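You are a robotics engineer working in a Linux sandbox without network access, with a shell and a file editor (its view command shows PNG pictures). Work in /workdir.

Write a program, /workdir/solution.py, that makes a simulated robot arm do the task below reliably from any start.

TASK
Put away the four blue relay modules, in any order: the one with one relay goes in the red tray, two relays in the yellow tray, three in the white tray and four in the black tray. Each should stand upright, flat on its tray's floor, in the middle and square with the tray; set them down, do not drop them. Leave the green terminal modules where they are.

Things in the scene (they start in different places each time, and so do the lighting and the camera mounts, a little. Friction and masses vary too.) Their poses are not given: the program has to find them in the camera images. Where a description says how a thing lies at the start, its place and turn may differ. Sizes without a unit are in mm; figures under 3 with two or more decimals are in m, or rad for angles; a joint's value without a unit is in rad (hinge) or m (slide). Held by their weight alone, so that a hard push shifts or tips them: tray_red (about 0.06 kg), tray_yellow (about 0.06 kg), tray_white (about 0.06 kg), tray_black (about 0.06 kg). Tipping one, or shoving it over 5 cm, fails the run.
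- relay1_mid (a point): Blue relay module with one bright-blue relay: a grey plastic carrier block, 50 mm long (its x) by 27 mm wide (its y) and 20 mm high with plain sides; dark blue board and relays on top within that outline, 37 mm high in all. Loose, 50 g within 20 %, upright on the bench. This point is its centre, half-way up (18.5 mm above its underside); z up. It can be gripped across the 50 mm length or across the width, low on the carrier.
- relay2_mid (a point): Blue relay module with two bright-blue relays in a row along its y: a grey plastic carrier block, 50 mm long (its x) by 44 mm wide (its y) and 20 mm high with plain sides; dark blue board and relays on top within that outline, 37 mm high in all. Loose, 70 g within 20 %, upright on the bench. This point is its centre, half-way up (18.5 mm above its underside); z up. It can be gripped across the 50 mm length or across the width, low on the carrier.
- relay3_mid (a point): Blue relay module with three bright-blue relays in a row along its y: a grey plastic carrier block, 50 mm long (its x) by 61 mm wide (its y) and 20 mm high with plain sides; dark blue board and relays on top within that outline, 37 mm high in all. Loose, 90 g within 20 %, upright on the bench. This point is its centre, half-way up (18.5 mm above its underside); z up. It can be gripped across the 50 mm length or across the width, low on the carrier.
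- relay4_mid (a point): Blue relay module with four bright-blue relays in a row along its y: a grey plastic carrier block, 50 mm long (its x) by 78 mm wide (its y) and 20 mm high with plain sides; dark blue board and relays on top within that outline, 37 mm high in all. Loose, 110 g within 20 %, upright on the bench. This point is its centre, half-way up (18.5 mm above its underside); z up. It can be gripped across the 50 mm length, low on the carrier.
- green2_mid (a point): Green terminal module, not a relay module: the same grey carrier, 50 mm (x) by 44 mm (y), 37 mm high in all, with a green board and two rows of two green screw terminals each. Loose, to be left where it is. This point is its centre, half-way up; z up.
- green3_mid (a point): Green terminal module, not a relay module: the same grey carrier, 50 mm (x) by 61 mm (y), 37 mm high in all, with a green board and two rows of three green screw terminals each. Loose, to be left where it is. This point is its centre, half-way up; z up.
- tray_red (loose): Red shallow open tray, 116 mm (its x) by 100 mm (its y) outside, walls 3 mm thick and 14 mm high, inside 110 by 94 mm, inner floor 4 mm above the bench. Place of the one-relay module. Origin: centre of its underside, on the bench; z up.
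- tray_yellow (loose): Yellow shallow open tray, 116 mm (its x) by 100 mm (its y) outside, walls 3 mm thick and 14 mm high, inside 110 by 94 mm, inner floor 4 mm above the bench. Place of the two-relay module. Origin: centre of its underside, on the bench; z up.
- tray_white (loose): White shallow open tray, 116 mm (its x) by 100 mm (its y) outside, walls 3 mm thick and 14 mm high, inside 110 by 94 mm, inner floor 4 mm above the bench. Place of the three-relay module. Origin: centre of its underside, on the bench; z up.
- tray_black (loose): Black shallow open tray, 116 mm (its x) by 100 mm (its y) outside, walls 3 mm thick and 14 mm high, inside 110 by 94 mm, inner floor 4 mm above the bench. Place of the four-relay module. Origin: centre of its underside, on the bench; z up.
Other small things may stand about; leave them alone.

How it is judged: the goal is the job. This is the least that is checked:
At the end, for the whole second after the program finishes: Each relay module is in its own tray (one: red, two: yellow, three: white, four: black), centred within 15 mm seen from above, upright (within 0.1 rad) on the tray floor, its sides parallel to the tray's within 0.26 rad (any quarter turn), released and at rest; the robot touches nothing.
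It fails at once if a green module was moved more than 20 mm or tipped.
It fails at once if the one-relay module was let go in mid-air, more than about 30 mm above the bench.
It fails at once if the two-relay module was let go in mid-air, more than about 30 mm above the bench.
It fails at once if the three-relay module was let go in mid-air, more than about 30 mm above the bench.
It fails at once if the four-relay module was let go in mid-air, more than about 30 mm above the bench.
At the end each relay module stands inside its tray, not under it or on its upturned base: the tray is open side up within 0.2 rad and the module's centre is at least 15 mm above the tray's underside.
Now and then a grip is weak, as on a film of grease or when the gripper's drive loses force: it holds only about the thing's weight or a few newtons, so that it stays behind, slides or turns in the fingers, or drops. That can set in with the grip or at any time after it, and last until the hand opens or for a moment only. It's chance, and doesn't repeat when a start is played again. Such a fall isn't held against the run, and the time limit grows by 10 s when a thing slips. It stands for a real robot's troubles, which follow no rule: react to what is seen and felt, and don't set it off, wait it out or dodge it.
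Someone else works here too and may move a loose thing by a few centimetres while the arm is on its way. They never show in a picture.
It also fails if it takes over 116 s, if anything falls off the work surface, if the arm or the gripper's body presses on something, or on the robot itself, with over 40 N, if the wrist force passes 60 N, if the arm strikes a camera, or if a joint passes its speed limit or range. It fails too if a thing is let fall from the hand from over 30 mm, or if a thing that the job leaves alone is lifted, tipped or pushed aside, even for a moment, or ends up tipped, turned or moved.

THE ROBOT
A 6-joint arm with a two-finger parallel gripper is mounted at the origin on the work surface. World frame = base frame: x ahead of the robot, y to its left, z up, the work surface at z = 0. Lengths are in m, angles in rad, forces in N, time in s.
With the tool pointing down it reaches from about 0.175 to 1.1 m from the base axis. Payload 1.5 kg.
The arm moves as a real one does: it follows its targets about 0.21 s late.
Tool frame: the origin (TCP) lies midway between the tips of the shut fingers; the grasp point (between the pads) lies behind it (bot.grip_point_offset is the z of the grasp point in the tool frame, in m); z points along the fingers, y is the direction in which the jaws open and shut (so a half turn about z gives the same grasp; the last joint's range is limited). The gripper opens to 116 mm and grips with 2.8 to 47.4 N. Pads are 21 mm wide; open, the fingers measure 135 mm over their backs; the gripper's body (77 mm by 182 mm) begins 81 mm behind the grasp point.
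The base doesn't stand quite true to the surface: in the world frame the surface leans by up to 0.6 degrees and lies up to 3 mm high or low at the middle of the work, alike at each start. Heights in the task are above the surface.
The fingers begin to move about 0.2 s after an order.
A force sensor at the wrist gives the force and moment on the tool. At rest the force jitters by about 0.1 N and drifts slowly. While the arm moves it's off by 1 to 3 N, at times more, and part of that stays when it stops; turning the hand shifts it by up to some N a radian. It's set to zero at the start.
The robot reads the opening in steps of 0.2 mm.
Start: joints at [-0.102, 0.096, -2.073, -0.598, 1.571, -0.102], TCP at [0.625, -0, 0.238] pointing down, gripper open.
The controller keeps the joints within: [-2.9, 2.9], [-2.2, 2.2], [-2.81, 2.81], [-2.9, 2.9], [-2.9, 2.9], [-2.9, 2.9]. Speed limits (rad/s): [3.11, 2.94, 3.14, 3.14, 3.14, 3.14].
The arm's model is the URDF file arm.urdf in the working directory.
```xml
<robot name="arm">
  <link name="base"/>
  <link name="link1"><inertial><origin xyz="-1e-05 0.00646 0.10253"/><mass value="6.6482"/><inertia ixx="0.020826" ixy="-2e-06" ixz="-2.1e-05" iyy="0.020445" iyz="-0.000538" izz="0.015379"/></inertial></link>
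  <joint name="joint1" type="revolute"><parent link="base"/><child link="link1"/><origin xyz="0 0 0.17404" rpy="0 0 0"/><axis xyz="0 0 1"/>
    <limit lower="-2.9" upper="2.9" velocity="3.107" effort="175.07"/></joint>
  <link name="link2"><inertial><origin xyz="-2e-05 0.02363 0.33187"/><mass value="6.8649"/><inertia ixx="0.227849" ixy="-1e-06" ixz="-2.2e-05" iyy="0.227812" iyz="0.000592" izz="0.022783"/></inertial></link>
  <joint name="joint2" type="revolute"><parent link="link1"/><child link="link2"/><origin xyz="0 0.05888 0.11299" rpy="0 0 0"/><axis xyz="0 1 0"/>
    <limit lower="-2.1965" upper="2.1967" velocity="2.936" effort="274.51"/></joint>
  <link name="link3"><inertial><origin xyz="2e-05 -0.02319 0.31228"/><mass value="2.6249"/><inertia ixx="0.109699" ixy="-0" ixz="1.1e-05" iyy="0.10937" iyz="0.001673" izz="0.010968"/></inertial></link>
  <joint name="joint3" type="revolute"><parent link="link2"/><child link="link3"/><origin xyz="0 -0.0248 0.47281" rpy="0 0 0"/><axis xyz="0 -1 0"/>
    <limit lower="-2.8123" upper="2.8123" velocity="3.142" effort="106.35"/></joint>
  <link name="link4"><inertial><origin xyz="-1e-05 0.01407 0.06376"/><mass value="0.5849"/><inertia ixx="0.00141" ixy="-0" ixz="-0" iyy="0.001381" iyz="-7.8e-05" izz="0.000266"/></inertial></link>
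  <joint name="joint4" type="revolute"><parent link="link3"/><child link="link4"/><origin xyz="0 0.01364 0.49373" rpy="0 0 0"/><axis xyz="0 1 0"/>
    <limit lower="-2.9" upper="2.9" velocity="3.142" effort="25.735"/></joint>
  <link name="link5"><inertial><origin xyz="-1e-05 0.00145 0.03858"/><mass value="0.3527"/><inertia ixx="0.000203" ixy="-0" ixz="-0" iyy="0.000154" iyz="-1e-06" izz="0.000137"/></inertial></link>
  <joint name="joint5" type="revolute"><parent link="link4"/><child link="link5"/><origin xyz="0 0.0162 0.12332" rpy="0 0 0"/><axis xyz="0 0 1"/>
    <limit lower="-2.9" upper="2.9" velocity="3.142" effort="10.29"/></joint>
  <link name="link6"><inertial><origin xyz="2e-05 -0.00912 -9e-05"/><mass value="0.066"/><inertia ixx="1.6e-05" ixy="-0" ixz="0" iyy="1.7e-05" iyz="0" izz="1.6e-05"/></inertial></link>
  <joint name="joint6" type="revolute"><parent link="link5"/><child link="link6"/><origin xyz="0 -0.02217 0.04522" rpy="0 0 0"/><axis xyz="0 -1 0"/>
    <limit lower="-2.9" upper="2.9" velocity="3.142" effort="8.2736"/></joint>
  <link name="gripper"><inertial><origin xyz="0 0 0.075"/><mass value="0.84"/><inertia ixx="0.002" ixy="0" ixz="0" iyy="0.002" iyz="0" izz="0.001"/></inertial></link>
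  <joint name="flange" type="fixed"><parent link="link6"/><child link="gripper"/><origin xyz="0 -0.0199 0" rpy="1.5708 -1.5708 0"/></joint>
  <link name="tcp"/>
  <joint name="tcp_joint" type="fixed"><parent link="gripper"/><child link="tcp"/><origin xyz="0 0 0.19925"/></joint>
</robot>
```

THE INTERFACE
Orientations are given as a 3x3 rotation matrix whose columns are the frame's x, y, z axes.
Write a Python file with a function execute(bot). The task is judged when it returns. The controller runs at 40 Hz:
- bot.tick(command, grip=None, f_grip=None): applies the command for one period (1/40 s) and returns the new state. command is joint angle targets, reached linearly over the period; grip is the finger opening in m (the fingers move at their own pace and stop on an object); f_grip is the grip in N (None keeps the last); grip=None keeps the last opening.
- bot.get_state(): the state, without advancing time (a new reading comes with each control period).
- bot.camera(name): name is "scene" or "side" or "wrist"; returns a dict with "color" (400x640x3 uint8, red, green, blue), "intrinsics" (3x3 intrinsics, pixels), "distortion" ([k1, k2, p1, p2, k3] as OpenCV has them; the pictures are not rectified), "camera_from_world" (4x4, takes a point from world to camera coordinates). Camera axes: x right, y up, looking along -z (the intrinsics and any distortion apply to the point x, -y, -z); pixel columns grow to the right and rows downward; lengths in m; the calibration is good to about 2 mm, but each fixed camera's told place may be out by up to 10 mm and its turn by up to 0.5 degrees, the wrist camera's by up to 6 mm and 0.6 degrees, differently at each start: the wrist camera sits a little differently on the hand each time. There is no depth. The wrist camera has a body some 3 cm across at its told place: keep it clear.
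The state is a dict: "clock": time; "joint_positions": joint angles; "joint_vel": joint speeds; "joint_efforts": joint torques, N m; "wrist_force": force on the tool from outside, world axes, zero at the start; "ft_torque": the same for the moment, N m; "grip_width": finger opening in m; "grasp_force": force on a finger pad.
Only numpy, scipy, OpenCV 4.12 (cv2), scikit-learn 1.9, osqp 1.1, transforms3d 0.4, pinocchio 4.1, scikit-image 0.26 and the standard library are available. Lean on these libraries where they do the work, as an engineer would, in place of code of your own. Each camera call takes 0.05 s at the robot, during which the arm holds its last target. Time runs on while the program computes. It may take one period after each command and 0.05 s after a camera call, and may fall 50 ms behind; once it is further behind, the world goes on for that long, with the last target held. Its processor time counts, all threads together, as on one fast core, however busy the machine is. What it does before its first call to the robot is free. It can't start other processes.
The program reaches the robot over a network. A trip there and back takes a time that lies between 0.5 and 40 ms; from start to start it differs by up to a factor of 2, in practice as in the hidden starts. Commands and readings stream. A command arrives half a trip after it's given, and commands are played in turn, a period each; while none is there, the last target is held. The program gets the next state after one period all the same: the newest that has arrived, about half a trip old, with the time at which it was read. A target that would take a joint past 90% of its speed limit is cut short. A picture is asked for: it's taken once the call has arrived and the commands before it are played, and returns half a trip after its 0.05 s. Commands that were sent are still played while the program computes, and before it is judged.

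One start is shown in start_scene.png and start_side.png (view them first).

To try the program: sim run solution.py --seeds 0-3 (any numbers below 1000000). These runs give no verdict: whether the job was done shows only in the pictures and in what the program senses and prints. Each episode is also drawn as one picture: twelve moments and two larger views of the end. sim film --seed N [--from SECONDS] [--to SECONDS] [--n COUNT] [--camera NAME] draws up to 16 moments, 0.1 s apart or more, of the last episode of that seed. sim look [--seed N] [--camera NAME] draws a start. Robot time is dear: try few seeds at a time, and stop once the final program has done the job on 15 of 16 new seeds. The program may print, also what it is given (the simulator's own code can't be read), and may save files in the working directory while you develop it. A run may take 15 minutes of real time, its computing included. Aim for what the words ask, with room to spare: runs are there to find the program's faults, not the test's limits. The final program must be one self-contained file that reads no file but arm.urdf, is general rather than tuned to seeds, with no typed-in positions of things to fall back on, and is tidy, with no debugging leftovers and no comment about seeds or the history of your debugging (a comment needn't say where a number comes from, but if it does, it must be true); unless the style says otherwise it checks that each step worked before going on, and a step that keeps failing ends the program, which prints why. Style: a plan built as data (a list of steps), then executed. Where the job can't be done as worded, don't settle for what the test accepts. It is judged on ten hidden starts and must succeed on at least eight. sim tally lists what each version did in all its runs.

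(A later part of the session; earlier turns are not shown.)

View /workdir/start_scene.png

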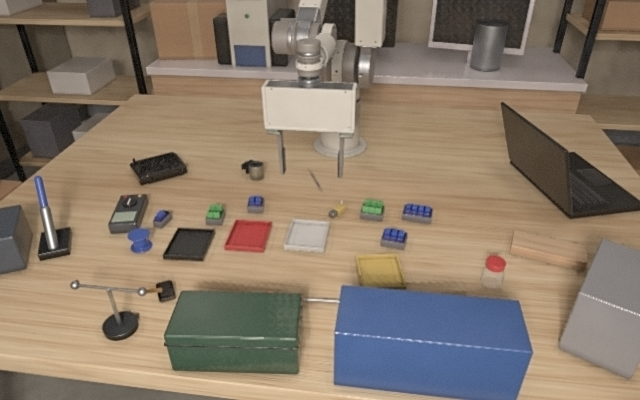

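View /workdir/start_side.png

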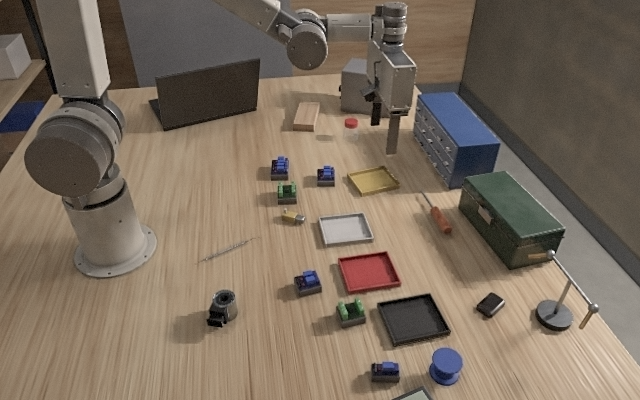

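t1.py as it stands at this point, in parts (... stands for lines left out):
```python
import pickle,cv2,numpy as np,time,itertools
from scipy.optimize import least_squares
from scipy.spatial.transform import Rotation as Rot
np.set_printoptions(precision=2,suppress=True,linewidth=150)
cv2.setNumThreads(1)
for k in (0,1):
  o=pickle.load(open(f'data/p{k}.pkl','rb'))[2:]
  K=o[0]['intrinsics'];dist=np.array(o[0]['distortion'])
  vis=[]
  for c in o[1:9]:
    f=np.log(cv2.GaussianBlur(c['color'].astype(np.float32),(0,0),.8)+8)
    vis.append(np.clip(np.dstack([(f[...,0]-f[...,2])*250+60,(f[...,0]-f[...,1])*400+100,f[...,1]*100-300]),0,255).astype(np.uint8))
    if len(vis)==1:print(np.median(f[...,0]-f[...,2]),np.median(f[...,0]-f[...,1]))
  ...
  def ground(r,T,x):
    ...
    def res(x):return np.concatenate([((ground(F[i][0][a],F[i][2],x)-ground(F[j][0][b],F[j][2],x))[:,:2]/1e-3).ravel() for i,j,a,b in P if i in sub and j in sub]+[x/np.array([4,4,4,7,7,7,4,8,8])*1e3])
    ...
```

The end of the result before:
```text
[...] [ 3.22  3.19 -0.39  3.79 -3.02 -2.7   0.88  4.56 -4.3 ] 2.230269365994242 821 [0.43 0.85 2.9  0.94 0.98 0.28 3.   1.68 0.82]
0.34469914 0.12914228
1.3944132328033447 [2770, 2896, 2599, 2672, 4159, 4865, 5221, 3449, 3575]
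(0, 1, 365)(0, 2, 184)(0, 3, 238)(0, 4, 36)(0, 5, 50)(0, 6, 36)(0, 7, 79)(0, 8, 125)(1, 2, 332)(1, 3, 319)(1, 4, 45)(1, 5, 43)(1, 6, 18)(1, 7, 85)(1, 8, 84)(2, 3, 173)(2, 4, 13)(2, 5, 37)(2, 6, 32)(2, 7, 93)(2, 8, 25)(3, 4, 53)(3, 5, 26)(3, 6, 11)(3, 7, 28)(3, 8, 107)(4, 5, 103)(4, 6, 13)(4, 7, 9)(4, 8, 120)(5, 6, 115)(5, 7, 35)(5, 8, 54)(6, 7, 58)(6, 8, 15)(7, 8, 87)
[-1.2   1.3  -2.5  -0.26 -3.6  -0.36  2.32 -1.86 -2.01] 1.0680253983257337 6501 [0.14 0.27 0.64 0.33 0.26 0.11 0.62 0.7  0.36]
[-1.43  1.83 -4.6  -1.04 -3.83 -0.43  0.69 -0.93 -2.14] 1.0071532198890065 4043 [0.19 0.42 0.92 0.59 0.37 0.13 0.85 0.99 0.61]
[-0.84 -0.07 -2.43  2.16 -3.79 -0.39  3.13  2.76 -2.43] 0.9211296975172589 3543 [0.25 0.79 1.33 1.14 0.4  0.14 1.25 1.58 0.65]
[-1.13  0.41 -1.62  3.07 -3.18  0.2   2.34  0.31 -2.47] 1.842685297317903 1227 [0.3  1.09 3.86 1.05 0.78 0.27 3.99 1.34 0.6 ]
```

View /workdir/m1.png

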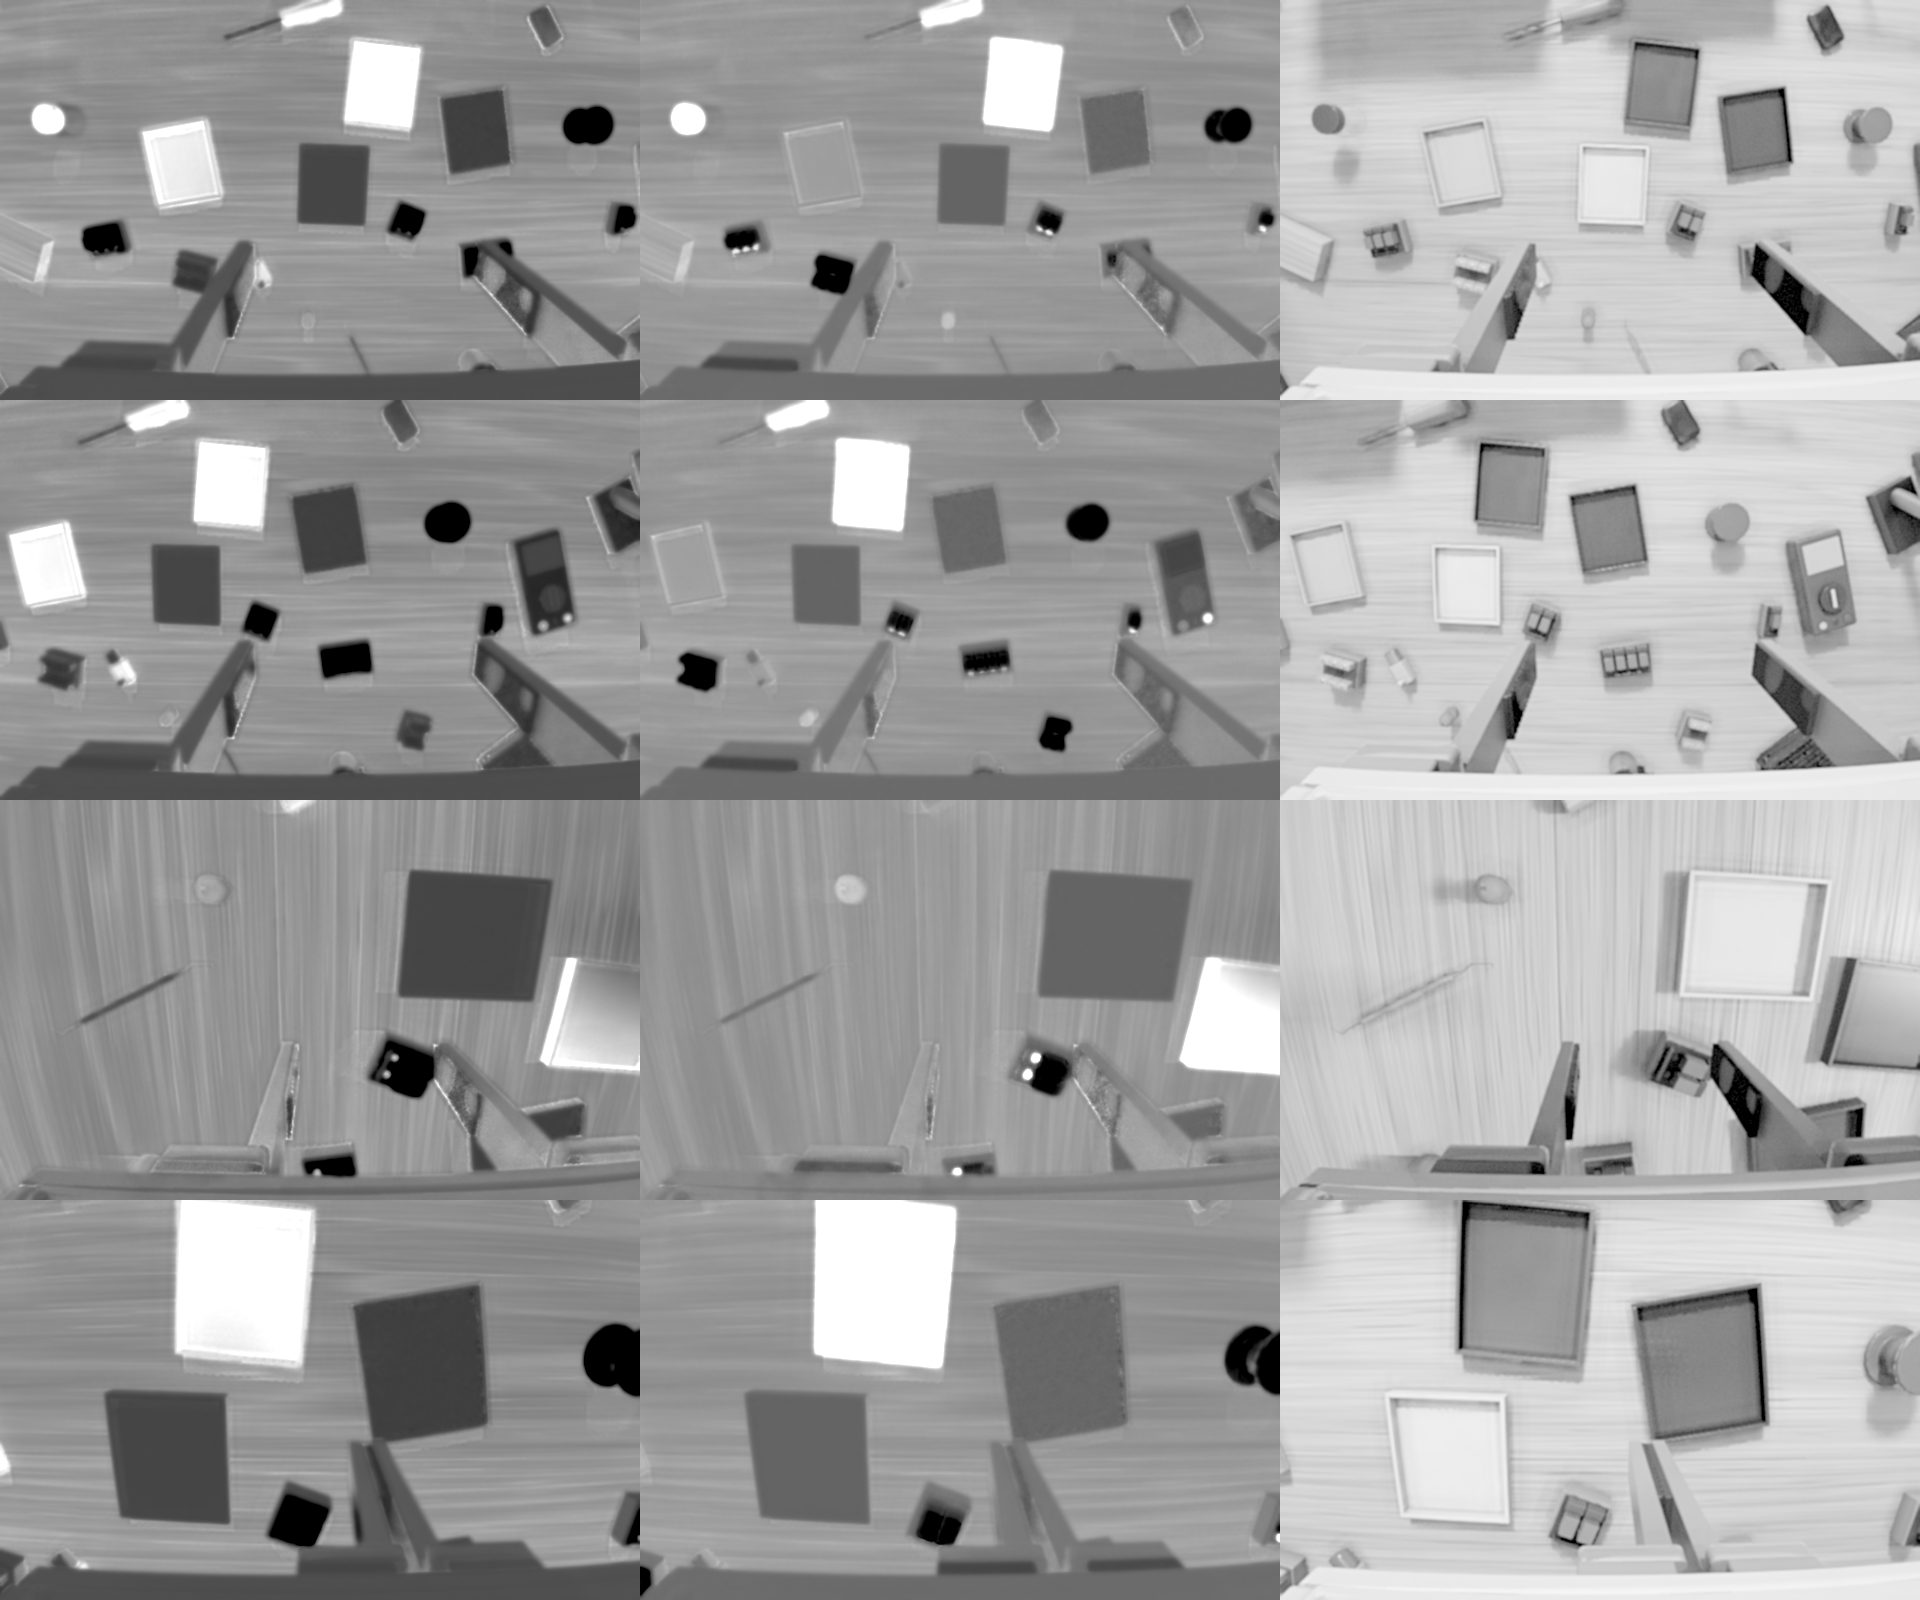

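```bash
cd /workdir; cat > part1.py <<'E'
"""Put the four blue relay modules away, each in the middle of its own tray.

The wrist camera surveys the bench, calibrating its own mount and the bench plane on the wood
grain. Modules and trays are located by matching rendered box models to colour-class images.
The job itself is a list of steps (build_plan) that execute() runs; each step checks its result.

Poses are 4x4 matrices in the bench frame: the world frame, trued to the measured work surface.
"""
import itertools
from dataclasses import dataclass
from typing import Callable

import cv2
import numpy as np
import pinocchio as pin
from scipy.optimize import least_squares, linear_sum_assignment
from scipy.spatial.transform import Rotation

cv2.setNumThreads(1)

# The job.
TRAY_OF = {1: "red", 2: "yellow", 3: "white", 4: "black"}
MODULE_LENGTH, MODULE_HEIGHT, CARRIER_HEIGHT = 0.050, 0.037, 0.020
MODULE_WIDTH = {1: 0.027, 2: 0.044, 3: 0.061, 4: 0.078}
TRAY_OUTSIDE, TRAY_INSIDE = np.array([0.116, 0.100]), np.array([0.110, 0.094])
TRAY_HEIGHT, TRAY_FLOOR = 0.014, 0.004
CENTRED, SQUARE, UPRIGHT = 0.006, 0.08, 0.15    # what a placed module has to measure up to

# The robot.
PERIOD = 1 / 40
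JOINT_RANGE = np.array([2.9, 2.2, 2.81, 2.9, 2.9, 2.9]) - 0.05
JOINT_SPEED = 2.0
FULL_OPENING, FINGER_THICKNESS, PAD_WIDTH = 0.116, 0.0095, 0.021
BODY_SIZE = np.array([0.077, 0.182])
GRIP_FORCE = 30.0

# Heights of the fingertips above the surface, and of a carried module's underside.
TRAVEL_HEIGHT, HOVER_HEIGHT, TIP_CLEARANCE = 0.115, 0.052, 0.004
CARRY_LOW, CARRY_HIGH = 0.048, 0.110
MAX_TILT = 0.92

# Survey views as (x, y, z of the fingertips, yaw, tilt). Their turns and tilts differ so that the
# camera mount can be told apart from the bench plane.
SURVEY = [(0.52, 0.05, 0.36, 0.0, -0.10), (0.52, 0.27, 0.33, 1.3, -0.40),
          (0.40, 0.00, 0.33, 0.0, 0.05), (0.52, -0.27, 0.33, -1.3, -0.40)]
WIDER_SURVEY = [(0.66, -0.25, 0.36, 0.0, -0.15), (0.66, 0.25, 0.36, 0.0, -0.15),
                (0.36, 0.25, 0.36, 0.0, 0.0), (0.36, -0.25, 0.36, 0.0, 0.0)]


class StepFailed(Exception):
    """A step did not get its result; `resume` may name the step to go on from."""

    def __init__(self, reason, resume=None):
        super().__init__(reason)
        self.resume = resume


# ---------------------------------------------------------------------------------- geometry

DOWN = np.diag([1.0, -1.0, -1.0])
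UNIT_BOX = np.array(list(itertools.product((0, 1), repeat=3)), float)
X, Y, Z = np.eye(3)


def pose(position=(0, 0, 0), rotation=np.eye(3)):
    matrix = np.eye(4)
    matrix[:3, :3], matrix[:3, 3] = rotation, position
    return matrix


def turn(vector):
    return pin.exp3(np.asarray(vector, float))


def transform(matrix, points):
    return points @ matrix[:3, :3].T + matrix[:3, 3]


def tool_pose(x, y, z, yaw, tilt=0.0):
    return pose((x, y, z), turn(yaw * Z) @ turn(tilt * Y) @ DOWN)


def shifted(matrix, offset):
    return pose(matrix[:3, 3] + offset, matrix[:3, :3])


def at_height(matrix, z):
    return shifted(matrix, (z - matrix[2, 3]) * Z)


def wrap(angle, period=2 * np.pi):
    return (angle + period / 2) % period - period / 2


def yaw_of(matrix):
    """The turn about the vertical that is left when the z axis is swung upright (or straight down)."""
    r = matrix[:3, :3] @ DOWN if matrix[2, 2] < 0 else matrix[:3, :3]
    return np.arctan2(r[1, 0] - r[0, 1], r[0, 0] + r[1, 1])


def tilt_of(rotation):
    return np.arccos(np.clip(rotation[2, 2], -1, 1))


def box(x, y, z):
    low, high = np.array([x, y, z], float).T
    return low + UNIT_BOX * (high - low)


def span(size, centre=0.0):
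    return centre - size / 2, centre + size / 2


def ramp(value, zero, one):
    return np.clip((value - zero) / (one - zero), 0, 1)


def fill_hull(image, points, colour):
    hull = cv2.convexHull(np.int32(np.clip(points, -4000, 4000) * 16))
    cv2.fillConvexPoly(image, hull, colour, cv2.LINE_8, 4)


@dataclass
class Shape:
    """Boxes (origin: middle of the underside), each painted with the colour classes it shows."""
    boxes: np.ndarray
    paint: list
    classes: tuple
    weights: tuple

    def __post_init__(self):
        self.corners = self.boxes.reshape(-1, 3)
        self.centre = (self.corners.min(0) + self.corners.max(0)) / 2
        self.radius = np.linalg.norm(self.corners - self.centre, axis=1).max()

    def middle(self, matrix):
        return transform(matrix, self.centre)

    def bottom(self, matrix):
        return transform(matrix, self.corners)[:, 2].min()

    def resting(self, rotation, xy, floor):
        """The pose with this rotation whose middle is over xy and whose lowest corner is on floor."""
        matrix = pose(rotation=rotation)
        return shifted(matrix, np.r_[xy - self.middle(matrix)[:2], floor - self.bottom(matrix)])


def module_shape(count):
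    width, deck = MODULE_WIDTH[count], CARRIER_HEIGHT + 0.0016
    grey, dark, bright = (255, 0, 0), (255, 255, 0), (255, 255, 255)
    parts = [(box(span(MODULE_LENGTH), span(width), (0, CARRIER_HEIGHT)), grey),
             (box(span(MODULE_LENGTH - 0.001), span(width - 0.001), (CARRIER_HEIGHT, deck)), dark)]
    for y in (np.arange(count) - (count - 1) / 2) * 0.017:
        parts.append((box((-0.006, 0.014), span(0.0145, y), (deck, MODULE_HEIGHT)), bright))
        parts.append((box((0.015, 0.024), span(0.015, y), (deck, 0.031)), dark))
    boxes, paint = zip(*parts)
    return Shape(np.array(boxes), paint, ("cool", "blue", "relay"), (0.6, 1.0, 1.0))


def tray_shape(colour):
    outline = box(span(TRAY_OUTSIDE[0]), span(TRAY_OUTSIDE[1]), (0, TRAY_HEIGHT))
    return Shape(outline[None], [(255,)], (colour,), (1.0,))


MODULES = {count: module_shape(count) for count in TRAY_OF}
TRAYS = {colour: tray_shape(colour) for colour in TRAY_OF.values()}


def hand_boxes(opening):
    """The parts of the gripper that the wrist camera sees, in the tool frame."""
    boxes = [box(span(0.080), span(0.190), (-0.110, -0.092))]
    for side in (-1, 1):
        inner = side * opening / 2
        boxes.append(box(span(PAD_WIDTH), (inner, inner + side * 0.011), (-0.092, 0)))
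        boxes.append(box(span(0.036), (inner, inner + side * 0.042), (-0.092, -0.076)))
    return np.array(boxes)


# ------------------------------------------------------------------------------------ vision

class Camera:
    """The wrist camera: its lens, its mount on the hand, and the bench plane as it measures it."""

    def __init__(self, shot, tool):
        self.K = np.array(shot["intrinsics"], float)
        self.size = shot["color"].shape[1::-1]
        self.maps = cv2.initUndistortRectifyMap(self.K, np.array(shot["distortion"], float), None,
                                                self.K, self.size, cv2.CV_16SC2)
        # The mount is kept in OpenCV's camera axes: x right, y down, z ahead.
        self.told_mount = np.linalg.inv(tool) @ self.pose_in(shot)
        self.mount = self.told_mount
        self.bench = np.eye(4)
        warmth, redness, _ = self.log_colour(shot["color"][:self.size[1] // 2])
        self.wood = np.median(warmth), np.median(redness)

    @staticmethod
    def pose_in(shot):
        return np.linalg.inv(shot["camera_from_world"]) @ pose(rotation=DOWN)

    @staticmethod
    def log_colour(image):
        """log(R/B), log(R/G) and log(G); the two ratios hardly change in a shadow."""
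        red, green, blue = cv2.split(cv2.log(cv2.GaussianBlur(np.float32(image), (3, 3), 0.7) + 8))
        return red - blue, red - green, green

    def calibrate(self, views):
        """Fit the mount and the bench plane so that the wood grain coincides in all the views."""
        sift = cv2.SIFT_create(1500, contrastThreshold=0.008, edgeThreshold=20)
        features = []
        for view in views:
            bare = cv2.erode(np.uint8(view.visible & ~view.clutter), np.ones((9, 9)))
            keys, descriptors = sift.detectAndCompute(cv2.cvtColor(view.image, cv2.COLOR_RGB2GRAY), bare)
            if len(keys) > 1:
                features.append((view, np.array([key.pt for key in keys]), descriptors))
        pairs = []
        for (a, pixels_a, keys_a), (b, pixels_b, keys_b) in itertools.combinations(features, 2):
            found = [(best.queryIdx, best.trainIdx)
                     for best, second in cv2.BFMatcher().knnMatch(keys_a, keys_b, 2)
                     if best.distance < 0.8 * second.distance]
            i, j = np.array(found, int).reshape(-1, 2).T
            near = np.linalg.norm(a.on_plane(pixels_a[i]) - b.on_plane(pixels_b[j]), axis=1) < 0.03
            pairs.append((a, pixels_a[i[near]], b, pixels_b[j[near]]))
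        matches = sum(len(pair[1]) for pair in pairs)
        if matches < 60:
            raise StepFailed(f"only {matches} bench features to calibrate the camera with")

        spread = np.array([3, 3, 3, 5, 5, 5, 3, 6, 6]) * 1e-3
        pivot = np.mean([view.tool[:3, 3] for view in views], axis=0) * (1, 1, 0)

        def residuals(scaled):
            p = scaled * spread
            self.mount = self.told_mount @ pose(p[:3], turn(p[3:6]))
            self.bench = pose(pivot + p[6] * Z, turn((p[7], p[8], 0))) @ pose(-pivot)
            gaps = [(a.on_plane(pa) - b.on_plane(pb)).ravel() / 1e-3 for a, pa, b, pb in pairs]
            return np.concatenate(gaps + [scaled])

        residuals(least_squares(residuals, np.zeros(9), loss="cauchy", ftol=1e-5).x)


class View:
    """A rectified wrist picture with its colour classes, each an image of values from 0 to 1."""

    def __init__(self, camera, shot, opening):
        self.camera = camera
        self.world_tool = camera.pose_in(shot) @ np.linalg.inv(camera.told_mount)
        self.image = cv2.remap(shot["color"], *camera.maps, cv2.INTER_LINEAR)
        self.visible = ~self.silhouette(transform(self.tool, hand_boxes(opening)), 4)

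        warmth, redness, level = camera.log_colour(self.image)
        warmth, redness = warmth - np.float32(camera.wood[0]), redness - np.float32(camera.wood[1])
        self.clutter = (np.abs(warmth) > 0.17) | (np.abs(redness) > 0.11)
        wood = level[::4, ::4][(self.visible & ~self.clutter)[::4, ::4]]
        level = level - np.percentile(wood if wood.size > 100 else level, 60)
        self.clutter |= level < -1.2
        cool, blue = ramp(warmth, -0.08, -0.24), ramp(warmth, -0.42, -0.62)
        green = ramp(redness, -0.22, -0.34) * (1 - blue)
        neutral = cool * (1 - blue) * (1 - green)
        self.classes = {
            "cool": cool, "blue": blue, "green": green,
            "relay": blue * ramp(redness, -0.16, -0.30) * ramp(level - warmth + redness, -0.4, -0.1),
            "red": ramp(redness, 0.12, 0.40),
            "yellow": ramp(warmth - redness, 0.10, 0.34) * ramp(redness, 0.35, 0.2),
            "white": neutral * ramp(level, -0.85, -0.6),
            "black": np.maximum(neutral * ramp(level, -0.2, -0.45), ramp(level, -1.1, -1.4) * (1 - blue)),
        }

    @property
    def tool(self):
        return np.linalg.inv(self.camera.bench) @ self.world_tool

    @property
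    def eye(self):
        return self.tool @ self.camera.mount

    def project(self, points):
        image = transform(np.linalg.inv(self.eye), points) @ self.camera.K.T
        return image[..., :2] / np.maximum(image[..., 2:], 1e-3)

    def on_plane(self, pixels, z=0.0):
        eye = self.eye
        rays = np.c_[pixels, np.ones(len(pixels))] @ (eye[:3, :3] @ np.linalg.inv(self.camera.K)).T
        return eye[:2, 3] + rays[:, :2] * (z - eye[2, 3]) / rays[:, 2:]

    def silhouette(self, boxes, margin=0):
        mask = np.zeros(self.camera.size[::-1], np.uint8)
        for corners in boxes:
            fill_hull(mask, self.project(corners), 1)
        return cv2.dilate(mask, np.ones((2 * margin + 1,) * 2)) > 0

    def blobs(self, name, z, smallest, largest, ignore=None):
        """(centre, yaw) of the patches of a colour class whose area at height z is within bounds."""
        mask = (self.classes[name] > 0.5) & self.visible
        if ignore is not None:
            mask &= ~ignore
        mask = cv2.morphologyEx(np.uint8(mask), cv2.MORPH_OPEN, np.ones((3, 3) if name == "blue" else (7, 7)))
        for outline in cv2.findContours(mask, cv2.RETR_EXTERNAL, cv2.CHAIN_APPROX_SIMPLE)[0]:
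            points = np.float32(self.on_plane(outline[:, 0], z) * 1000)
            centre, size, degrees = cv2.minAreaRect(points)
            if smallest < size[0] * size[1] * 1e-6 < largest:
                yield np.array(centre) / 1000, np.radians(degrees)


class Patch:
    """The part of a view around a point, for comparing with renderings of a shape."""
    SIZE, OVERSAMPLE = 72, 3

    def __init__(self, view, shape, point, reach, hidden=None):
        self.shape, self.to_eye = shape, np.linalg.inv(view.eye)
        half = reach * view.camera.K[0, 0] / max(transform(self.to_eye, point)[2], 0.05)
        scale = self.SIZE * self.OVERSAMPLE / (2 * half)
        crop = np.c_[scale * np.eye(2), scale * (half - view.project(point))]
        self.lens = np.vstack([crop, Z]) @ view.camera.K
        visible = view.visible if hidden is None else view.visible & ~hidden
        self.seen = np.dstack([self.cut(view.classes[name], crop) for name in shape.classes])
        self.valid = (self.cut(np.float32(visible), crop) > 0.9)[..., None]
        self.weight = self.valid * np.float32(shape.weights)

    def cut(self, image, crop):
        return self.shrink(cv2.warpAffine(image, crop, (self.SIZE * self.OVERSAMPLE,) * 2))

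    def shrink(self, image):
        small = cv2.resize(image, (self.SIZE,) * 2, interpolation=cv2.INTER_AREA)
        return cv2.GaussianBlur(np.float32(small), (5, 5), 0.9)

    def render(self, matrix):
        in_eye = self.to_eye @ matrix
        corners = transform(in_eye, self.shape.boxes)
        pixels = corners @ self.lens.T
        pixels = pixels[..., :2] / np.maximum(pixels[..., 2:], 1e-3)
        # Carrier, board and the parts on it are stacked: paint the stack from its far end.
        order = list(range(min(2, len(corners))))
        parts = list(2 + np.argsort(-np.linalg.norm(corners[2:].mean(1), axis=1)))
        from_above = -in_eye[:3, 3] @ in_eye[:3, 2] > CARRIER_HEIGHT
        canvas = np.zeros((self.SIZE * self.OVERSAMPLE,) * 2 + (len(self.shape.classes),), np.uint8)
        for i in order + parts if from_above else parts + order[::-1]:
            fill_hull(canvas, pixels[i], self.shape.paint[i])
        return self.shrink(canvas).reshape(self.seen.shape) / 255

    def residuals(self, matrix):
        error = (self.render(matrix) - self.seen) * self.weight
        if self.shape.classes[0] == "cool":
            # Trays and other grey things are "cool" too, so a surplus of that class means little.
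            error[..., 0] = np.maximum(error[..., 0], 0.3 * error[..., 0])
        return error.ravel()

    def judge(self, matrix):
        """The mismatch (0 to 1) on and just around the shape, and the share of the shape in sight."""
        drawn = self.render(matrix)
        near = cv2.dilate(np.uint8(drawn[..., 0] > 0.3), np.ones((9, 9)))[..., None]
        mismatch = np.sum((self.residuals(matrix).reshape(drawn.shape) * near) ** 2)
        in_sight = np.sum(drawn[..., :1] * self.valid) / (drawn[..., 0].sum() + 1e-6)
        return min(1.0, (mismatch + 1e-6) / (np.sum((drawn * self.weight) ** 2) + 1e-6)), in_sight


@dataclass
class Match:
    pose: np.ndarray
    mismatch: float
    in_sight: float


ON_SURFACE, IN_JAWS, FREE = [0, 1, 5], [0, 2, 4], [0, 1, 2, 3, 4, 5]


def misfit(patches, matrix):
    return sum(np.sum(patch.residuals(matrix) ** 2) for patch in patches)


def refine(patches, start, freedoms=ON_SURFACE, axes=np.eye(3), rounds=12):
    """Gauss-Newton fit of a pose; `freedoms` picks from the three shifts and three turns about `axes`."""
    shape = patches[0].shape
    basis = np.diag([0.001] * 3 + [0.001 / shape.radius * 1.5] * 3)[freedoms]

    def moved(matrix, step):
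        motion = step @ basis
        middle = shape.middle(matrix)
        return pose(middle + axes @ motion[:3], turn(axes @ motion[3:])) @ pose(-middle) @ matrix

    def residuals(matrix):
        return np.concatenate([patch.residuals(matrix) for patch in patches])

    best, error = start, residuals(start)
    for _ in range(rounds):
        slopes = np.array([residuals(moved(best, step)) - residuals(moved(best, -step))
                           for step in np.eye(len(basis))]) / 2
        step = -np.linalg.solve(slopes @ slopes.T + 0.05 * np.eye(len(basis)), slopes @ error)
        trials = [moved(best, step * gain) for gain in (0.5, 1, 2.5)]
        errors = [residuals(trial) for trial in trials]
        pick = np.argmin([e @ e for e in errors])
        if errors[pick] @ errors[pick] >= error @ error:
            break
        best, error = trials[pick], errors[pick]
        if np.abs(step).max() < 0.15:
            break
    return Match(best, *np.mean([patch.judge(best) for patch in patches], axis=0))


def match_upright(view, shape, xy, yaw, floor=0.0, hidden=None):
    """Fit a shape standing near xy at about some quarter turn from yaw."""
    starts = [shape.resting(turn((yaw + k * np.pi / 2) * Z), xy, floor) for k in range(4)]
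    patch = Patch(view, shape, shape.middle(starts[0]), shape.radius + 0.018, hidden)
    return refine([patch], min(starts, key=lambda start: misfit([patch], start)))


def module_blobs(view, ignore=None):
    return view.blobs("blue", 0.025, 1.5e-4, 8e-3, ignore)


def tray_blobs(view, colour):
    return view.blobs(colour, TRAY_HEIGHT / 2, 6e-3, 2e-2)
E
cat > t2.py <<'E'
from part1 import *
import pickle,time
np.set_printoptions(precision=3,suppress=True,linewidth=150)
for k in (0,1):
  o=pickle.load(open(f'data/p{k}.pkl','rb'))[2:]
  cam=Camera(o[0],o[0]['T']);t=time.time()
  V=[View(cam,c,c['state']['grip_width']) for c in o];print('view',(time.time()-t)/9,cam.wood);t=time.time()
  cam.calibrate(V[:7]);print(time.time()-t,(np.linalg.inv(cam.told_mount)@cam.mount)[:3,3]*1e3,cam.bench[2]*1e3)
  ims=[]
  for v in V[1:]:
    im=v.image[...,::-1].copy();im[~v.visible]//=2;t=time.time()
    def draw(s,m):
      for b in s.boxes: cv2.polylines(im,[cv2.convexHull(np.int32(v.project(transform(m.pose,b))*16))],True,(0,255,255),1,cv2.LINE_AA,4)
    for xy,yaw in module_blobs(v):
      ms={n:match_upright(v,s,xy,yaw) for n,s in MODULES.items()};n=min(ms,key=lambda n:ms[n].mismatch);m=ms[n]
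      print('  mod',n,m.pose[:2,3]*1e3,round(yaw_of(m.pose),3),np.array([q.mismatch for q in ms.values()]),round(m.in_sight,2));draw(MODULES[n],m)
    for c,s in TRAYS.items():
      for xy,yaw in tray_blobs(v,c):
        m=match_upright(v,s,xy,yaw);print('  ',c,m.pose[:2,3]*1e3,round(wrap(yaw_of(m.pose),np.pi),3),round(m.mismatch,3),round(m.in_sight,2));draw(s,m)
    print(time.time()-t)
    ims.append(np.hstack([im,np.uint8(255*np.dstack([v.classes[n] for n in ('cool','blue','relay')]))]))
  cv2.imwrite(f'm{k}.png',np.vstack([ims[i] for i in (2,3,5,7)]))
E
OMP_NUM_THREADS=1 python t2.py
```

View /workdir/m0.png

```text
view 0.024244387944539387 (np.float32(0.31578398), np.float32(0.0960865))
0.9511337280273438 [ 3.255 -4.536  2.173] [  4.775  -3.753 999.982  -2.331]
  mod 4 [457.632 253.223] 3.077 [0.43  0.537 0.251 0.139] 0.55
   red [ 685.891 -196.096] 0.059 0.009 1.0
   white [604.698 284.171] 0.043 0.004 1.0
   black [564.88  -21.411] -0.001 0.313 1.0
0.0803368091583252
  mod 4 [455.468 252.7  ] 3.051 [0.333 0.334 0.139 0.07 ] 0.52
   white [565.318 -19.694] 0.007 0.314 1.0
   white [604.531 284.371] 0.047 0.001 1.0
   black [565.496 -20.157] 0.002 0.291 1.0
0.0672299861907959
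  mod 4 [ 424.653 -251.634] 2.374 [0.137 0.045 0.051 0.034] 0.08
  mod 3 [457.533 245.658] -0.113 [0.375 0.189 0.055 0.059] 0.74
  mod 2 [ 631.769 -456.858] 1.652 [0.448 0.184 0.264 0.41 ] 1.0
   red [ 685.852 -196.508] 0.055 0.002 1.0
   yellow [ 599.803 -340.356] -0.027 0.034 1.0
   white [ 484.912 -571.279] 0.047 0.313 0.78
   black [564.631 -24.704] 0.001 0.112 1.0
0.323486328125
  mod 1 [ 448.694 -245.38 ] 0.423 [0.328 0.605 0.718 0.843] 1.0
   black [567.154 -19.42 ] -0.007 0.001 0.65
0.12092971801757812
   black [562.062 -24.952] 0.017 0.209 0.99
0.014353036880493164
  mod 4 [457.911 252.719] -0.088 [0.376 0.398 0.304 0.266] 1.0
  mod 4 [396.006 370.021] -3.027 [0.254 0.33  0.233 0.226] 0.25
   white [609.95  285.456] 0.048 0.001 0.86
0.21677207946777344
   white [603.487 284.16 ] 0.047 0.001 0.82
0.01198124885559082
   red [ 686.036 -196.253] 0.059 0.002 1.0
   yellow [ 590.757 -349.252] 1.501 0.08 0.65
   black [560.91  -24.459] -0.015 0.023 0.51
0.03788018226623535
view 0.029899491204155818 (np.float32(0.33982015), np.float32(0.12702131))
1.43379807472229 [-1.387 -0.964  2.152] [  3.436  -1.573 999.993   0.446]
  mod 3 [467.736 355.759] 0.182 [0.418 0.159 0.075 0.198] 0.83
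  mod 2 [ 501.37  -470.097] -1.632 [0.095 0.076 0.113 0.111] 0.29
  mod 2 [ 499.04  -106.779] -0.372 [0.303 0.139 0.361 0.5  ] 1.0
  mod 4 [ 644.39  -373.487] 0.007 [0.956 0.502 0.272 0.249] 1.0
   red [696.604 -65.492] -0.105 0.004 1.0
   yellow [583.126 229.912] 0.162 0.012 1.0
   white [552.859   4.694] -0.036 0.001 1.0
   black [ 633.041 -208.741] 0.189 0.058 1.0
0.542109489440918
  mod 1 [ 446.991 -225.411] 1.719 [0.038 0.053 0.063 0.039] 0.38
  mod 2 [469.335 353.683] -1.379 [0.135 0.088 0.144 0.469] 0.41
  mod 2 [ 502.349 -108.173] 1.434 [0.246 0.212 0.375 0.501] 1.0
   red [697.044 -64.695] -0.104 0.005 1.0
   yellow [582.213 231.801] 0.152 0.015 1.0
   white [552.45    3.192] -0.034 0.012 1.0
   black [ 634.218 -216.783] 0.171 0.022 0.52
0.45111846923828125
  mod 4 [ 436.121 -233.42 ] -2.986 [0.086 0.122 0.082 0.039] 0.21
  mod 1 [ 498.672 -455.86 ] -0.043 [0.15  0.457 0.502 0.492] 0.88
  mod 2 [ 498.715 -106.803] -0.383 [0.332 0.114 0.289 0.276] 0.95
  mod 3 [ 644.935 -377.38 ] 3.138 [1.    0.438 0.263 0.356] 1.0
   red [696.984 -66.261] -0.102 0.004 1.0
   yellow [582.959 229.618] 0.167 0.004 0.88
   white [552.844   5.79 ] -0.042 0.007 1.0
   black [ 540.119 -547.031] 0.323 0.402 1.0
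   black [ 633.679 -208.128] 0.173 0.036 1.0
0.47232556343078613
  mod 4 [ 439.223 -234.756] 0.151 [0.853 0.446 0.226 0.068] 0.98
  mod 1 [ 486.952 -434.564] -0.073 [0.153 0.395 0.534 0.642] 1.0
  mod 2 [ 498.546 -105.958] -0.392 [0.293 0.165 0.391 0.523] 1.0
   white [552.398  12.474] -0.036 0.0 0.5
0.30849289894104004
  mod 4 [ 511.957 -117.945] -1.948 [0.035 0.031 0.03  0.024] 0.07
   red [684.304 -91.996] 1.402 0.1 0.32
   white [553.34   4.67] -0.037 0.003 1.0
0.1891493797302246
  mod 3 [468.732 357.971] 0.204 [0.08  0.233 0.075 0.128] 0.26
   yellow [582.116 230.381] 0.157 0.34 0.99
0.16297268867492676
   yellow [581.661 230.266] 0.16 0.012 0.65
0.014246463775634766
  mod 4 [ 645.313 -378.083] -0.16 [0.348 0.307 0.3   0.297] 0.45
   red [696.085 -66.283] -0.102 0.0 0.93
   black [ 632.921 -208.234] 0.175 0.013 0.98
0.20401787757873535
```

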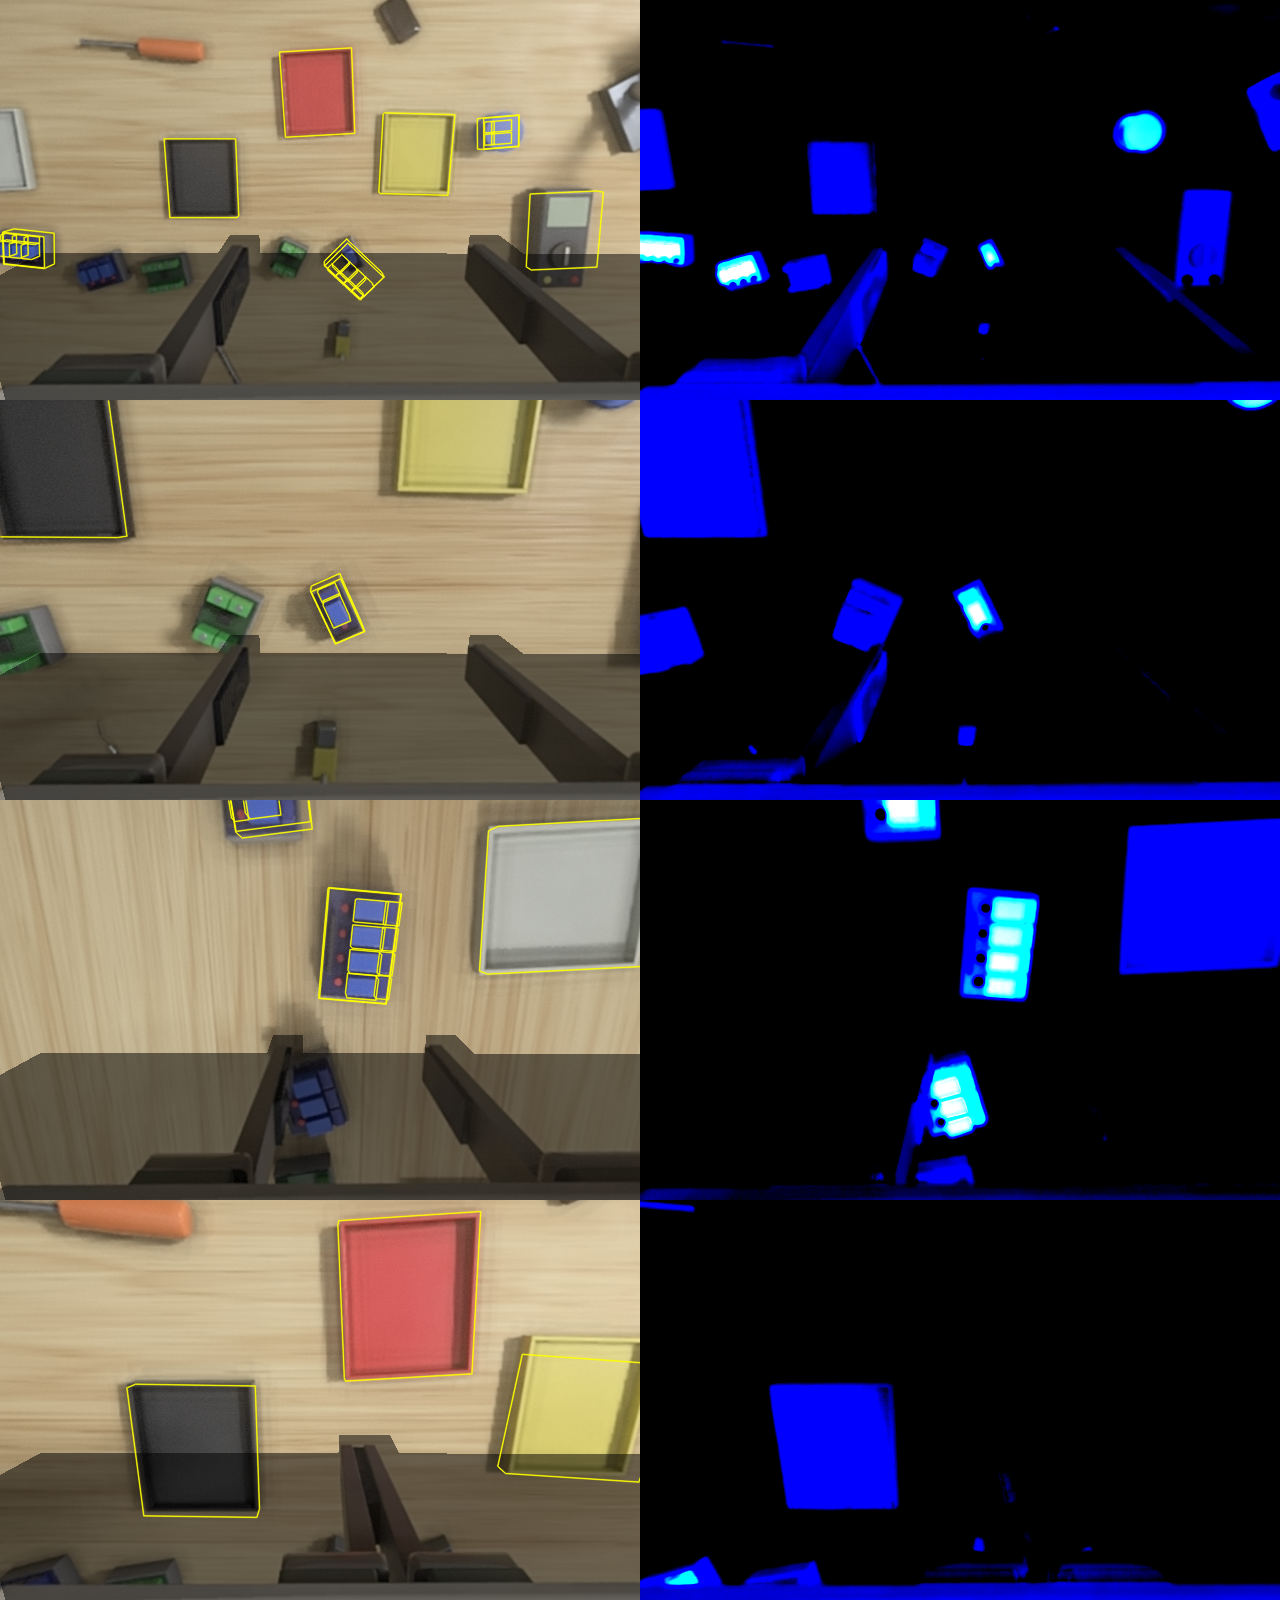

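```bash
cd /workdir; for s in 7 8 9 10 11 12 13 14 15 16 17 18; do sim look --seed $s --camera wrist; done | awk '{print $2}' > l.txt; python -c "
import cv2,numpy as np
I=[cv2.imread(l.strip()) for l in open('l.txt')]
cv2.imwrite('m.png',np.vstack([np.hstack(I[i:i+3]) for i in range(0,12,3)]))"
cat > t3.py <<'E'
from part1 import *
import pickle
np.set_printoptions(precision=2,suppress=True,linewidth=150)
a=pickle.load(open('data/p0.pkl','rb'));b=pickle.load(open('data/p1.pkl','rb'))
for c,pts in ((a[8],dict(wood=(200,100),board=(335,120),board2=(330,185),relay=(368,112),term=(391,115),white=(550,100),carrier=(262,42))),(a[6],dict(wood=(200,100),board=(347,228),relay=(337,210),term=(329,196),black=(70,70),yellow=(460,40),carrier=(64,240),green=(220,200),gboard=(215,212))),(a[4],dict(wood=(400,100),black=(495,178),white=(290,150),red=(610,110))),(b[6],dict(wood=(300,120),board=(183,172),relay=(175,152),term=(182,134),side=(574,167),carrier=(552,175),white=(40,80),black=(300,20)))):
  L=Camera.log_colour(c['color'])
  for n,(x,y) in pts.items():print(n,c['color'][y,x],np.array([l[y,x] for l in L]))
  print()
E
python t3.py
```

View /workdir/m.png

```text
wood [193 177 142] [0.3  0.08 5.21]
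board [76 73 79] [-0.04  0.04  4.44]
board2 [76 72 98] [-0.23  0.06  4.37]
relay [ 92 109 183] [-0.64 -0.16  4.77]
term [ 93  93 143] [-0.41 -0.    4.6 ]
white [184 187 179] [ 0.03 -0.01  5.27]
carrier [140 134 126] [0.1  0.04 4.95]

wood [170 147 110] [0.41 0.14 5.05]
board [82 59 67] [0.19 0.3  4.22]
relay [ 87 108 192] [-0.76 -0.21  4.74]
term [ 80  81 138] [-0.51 -0.01  4.47]
black [58 58 57] [0.02 0.01 4.19]
yellow [204 194 117] [0.53 0.05 5.31]
carrier [112 110 109] [0.03 0.02 4.75]
green [112 136 115] [-0.02 -0.19  4.98]
gboard [36 48 33] [ 0.08 -0.22  4.06]

wood [197 179 143] [0.31 0.09 5.23]
black [99 95 90] [0.09 0.04 4.65]
white [184 185 177] [ 0.03 -0.01  5.27]
red [230 170 169] [0.3  0.29 5.18]

wood [184 156 122] [0.39 0.15 5.1 ]
board [42 41 56] [-0.24  0.02  3.92]
relay [ 84 112 203] [-0.81 -0.26  4.81]
term [ 72  79 143] [-0.63 -0.08  4.47]
side [ 53  70 133] [-0.86 -0.26  4.34]
carrier [110 104 104] [0.05 0.05 4.73]
white [198 198 190] [0.04 0.   5.33]
black [74 73 72] [0.02 0.01 4.42]
```

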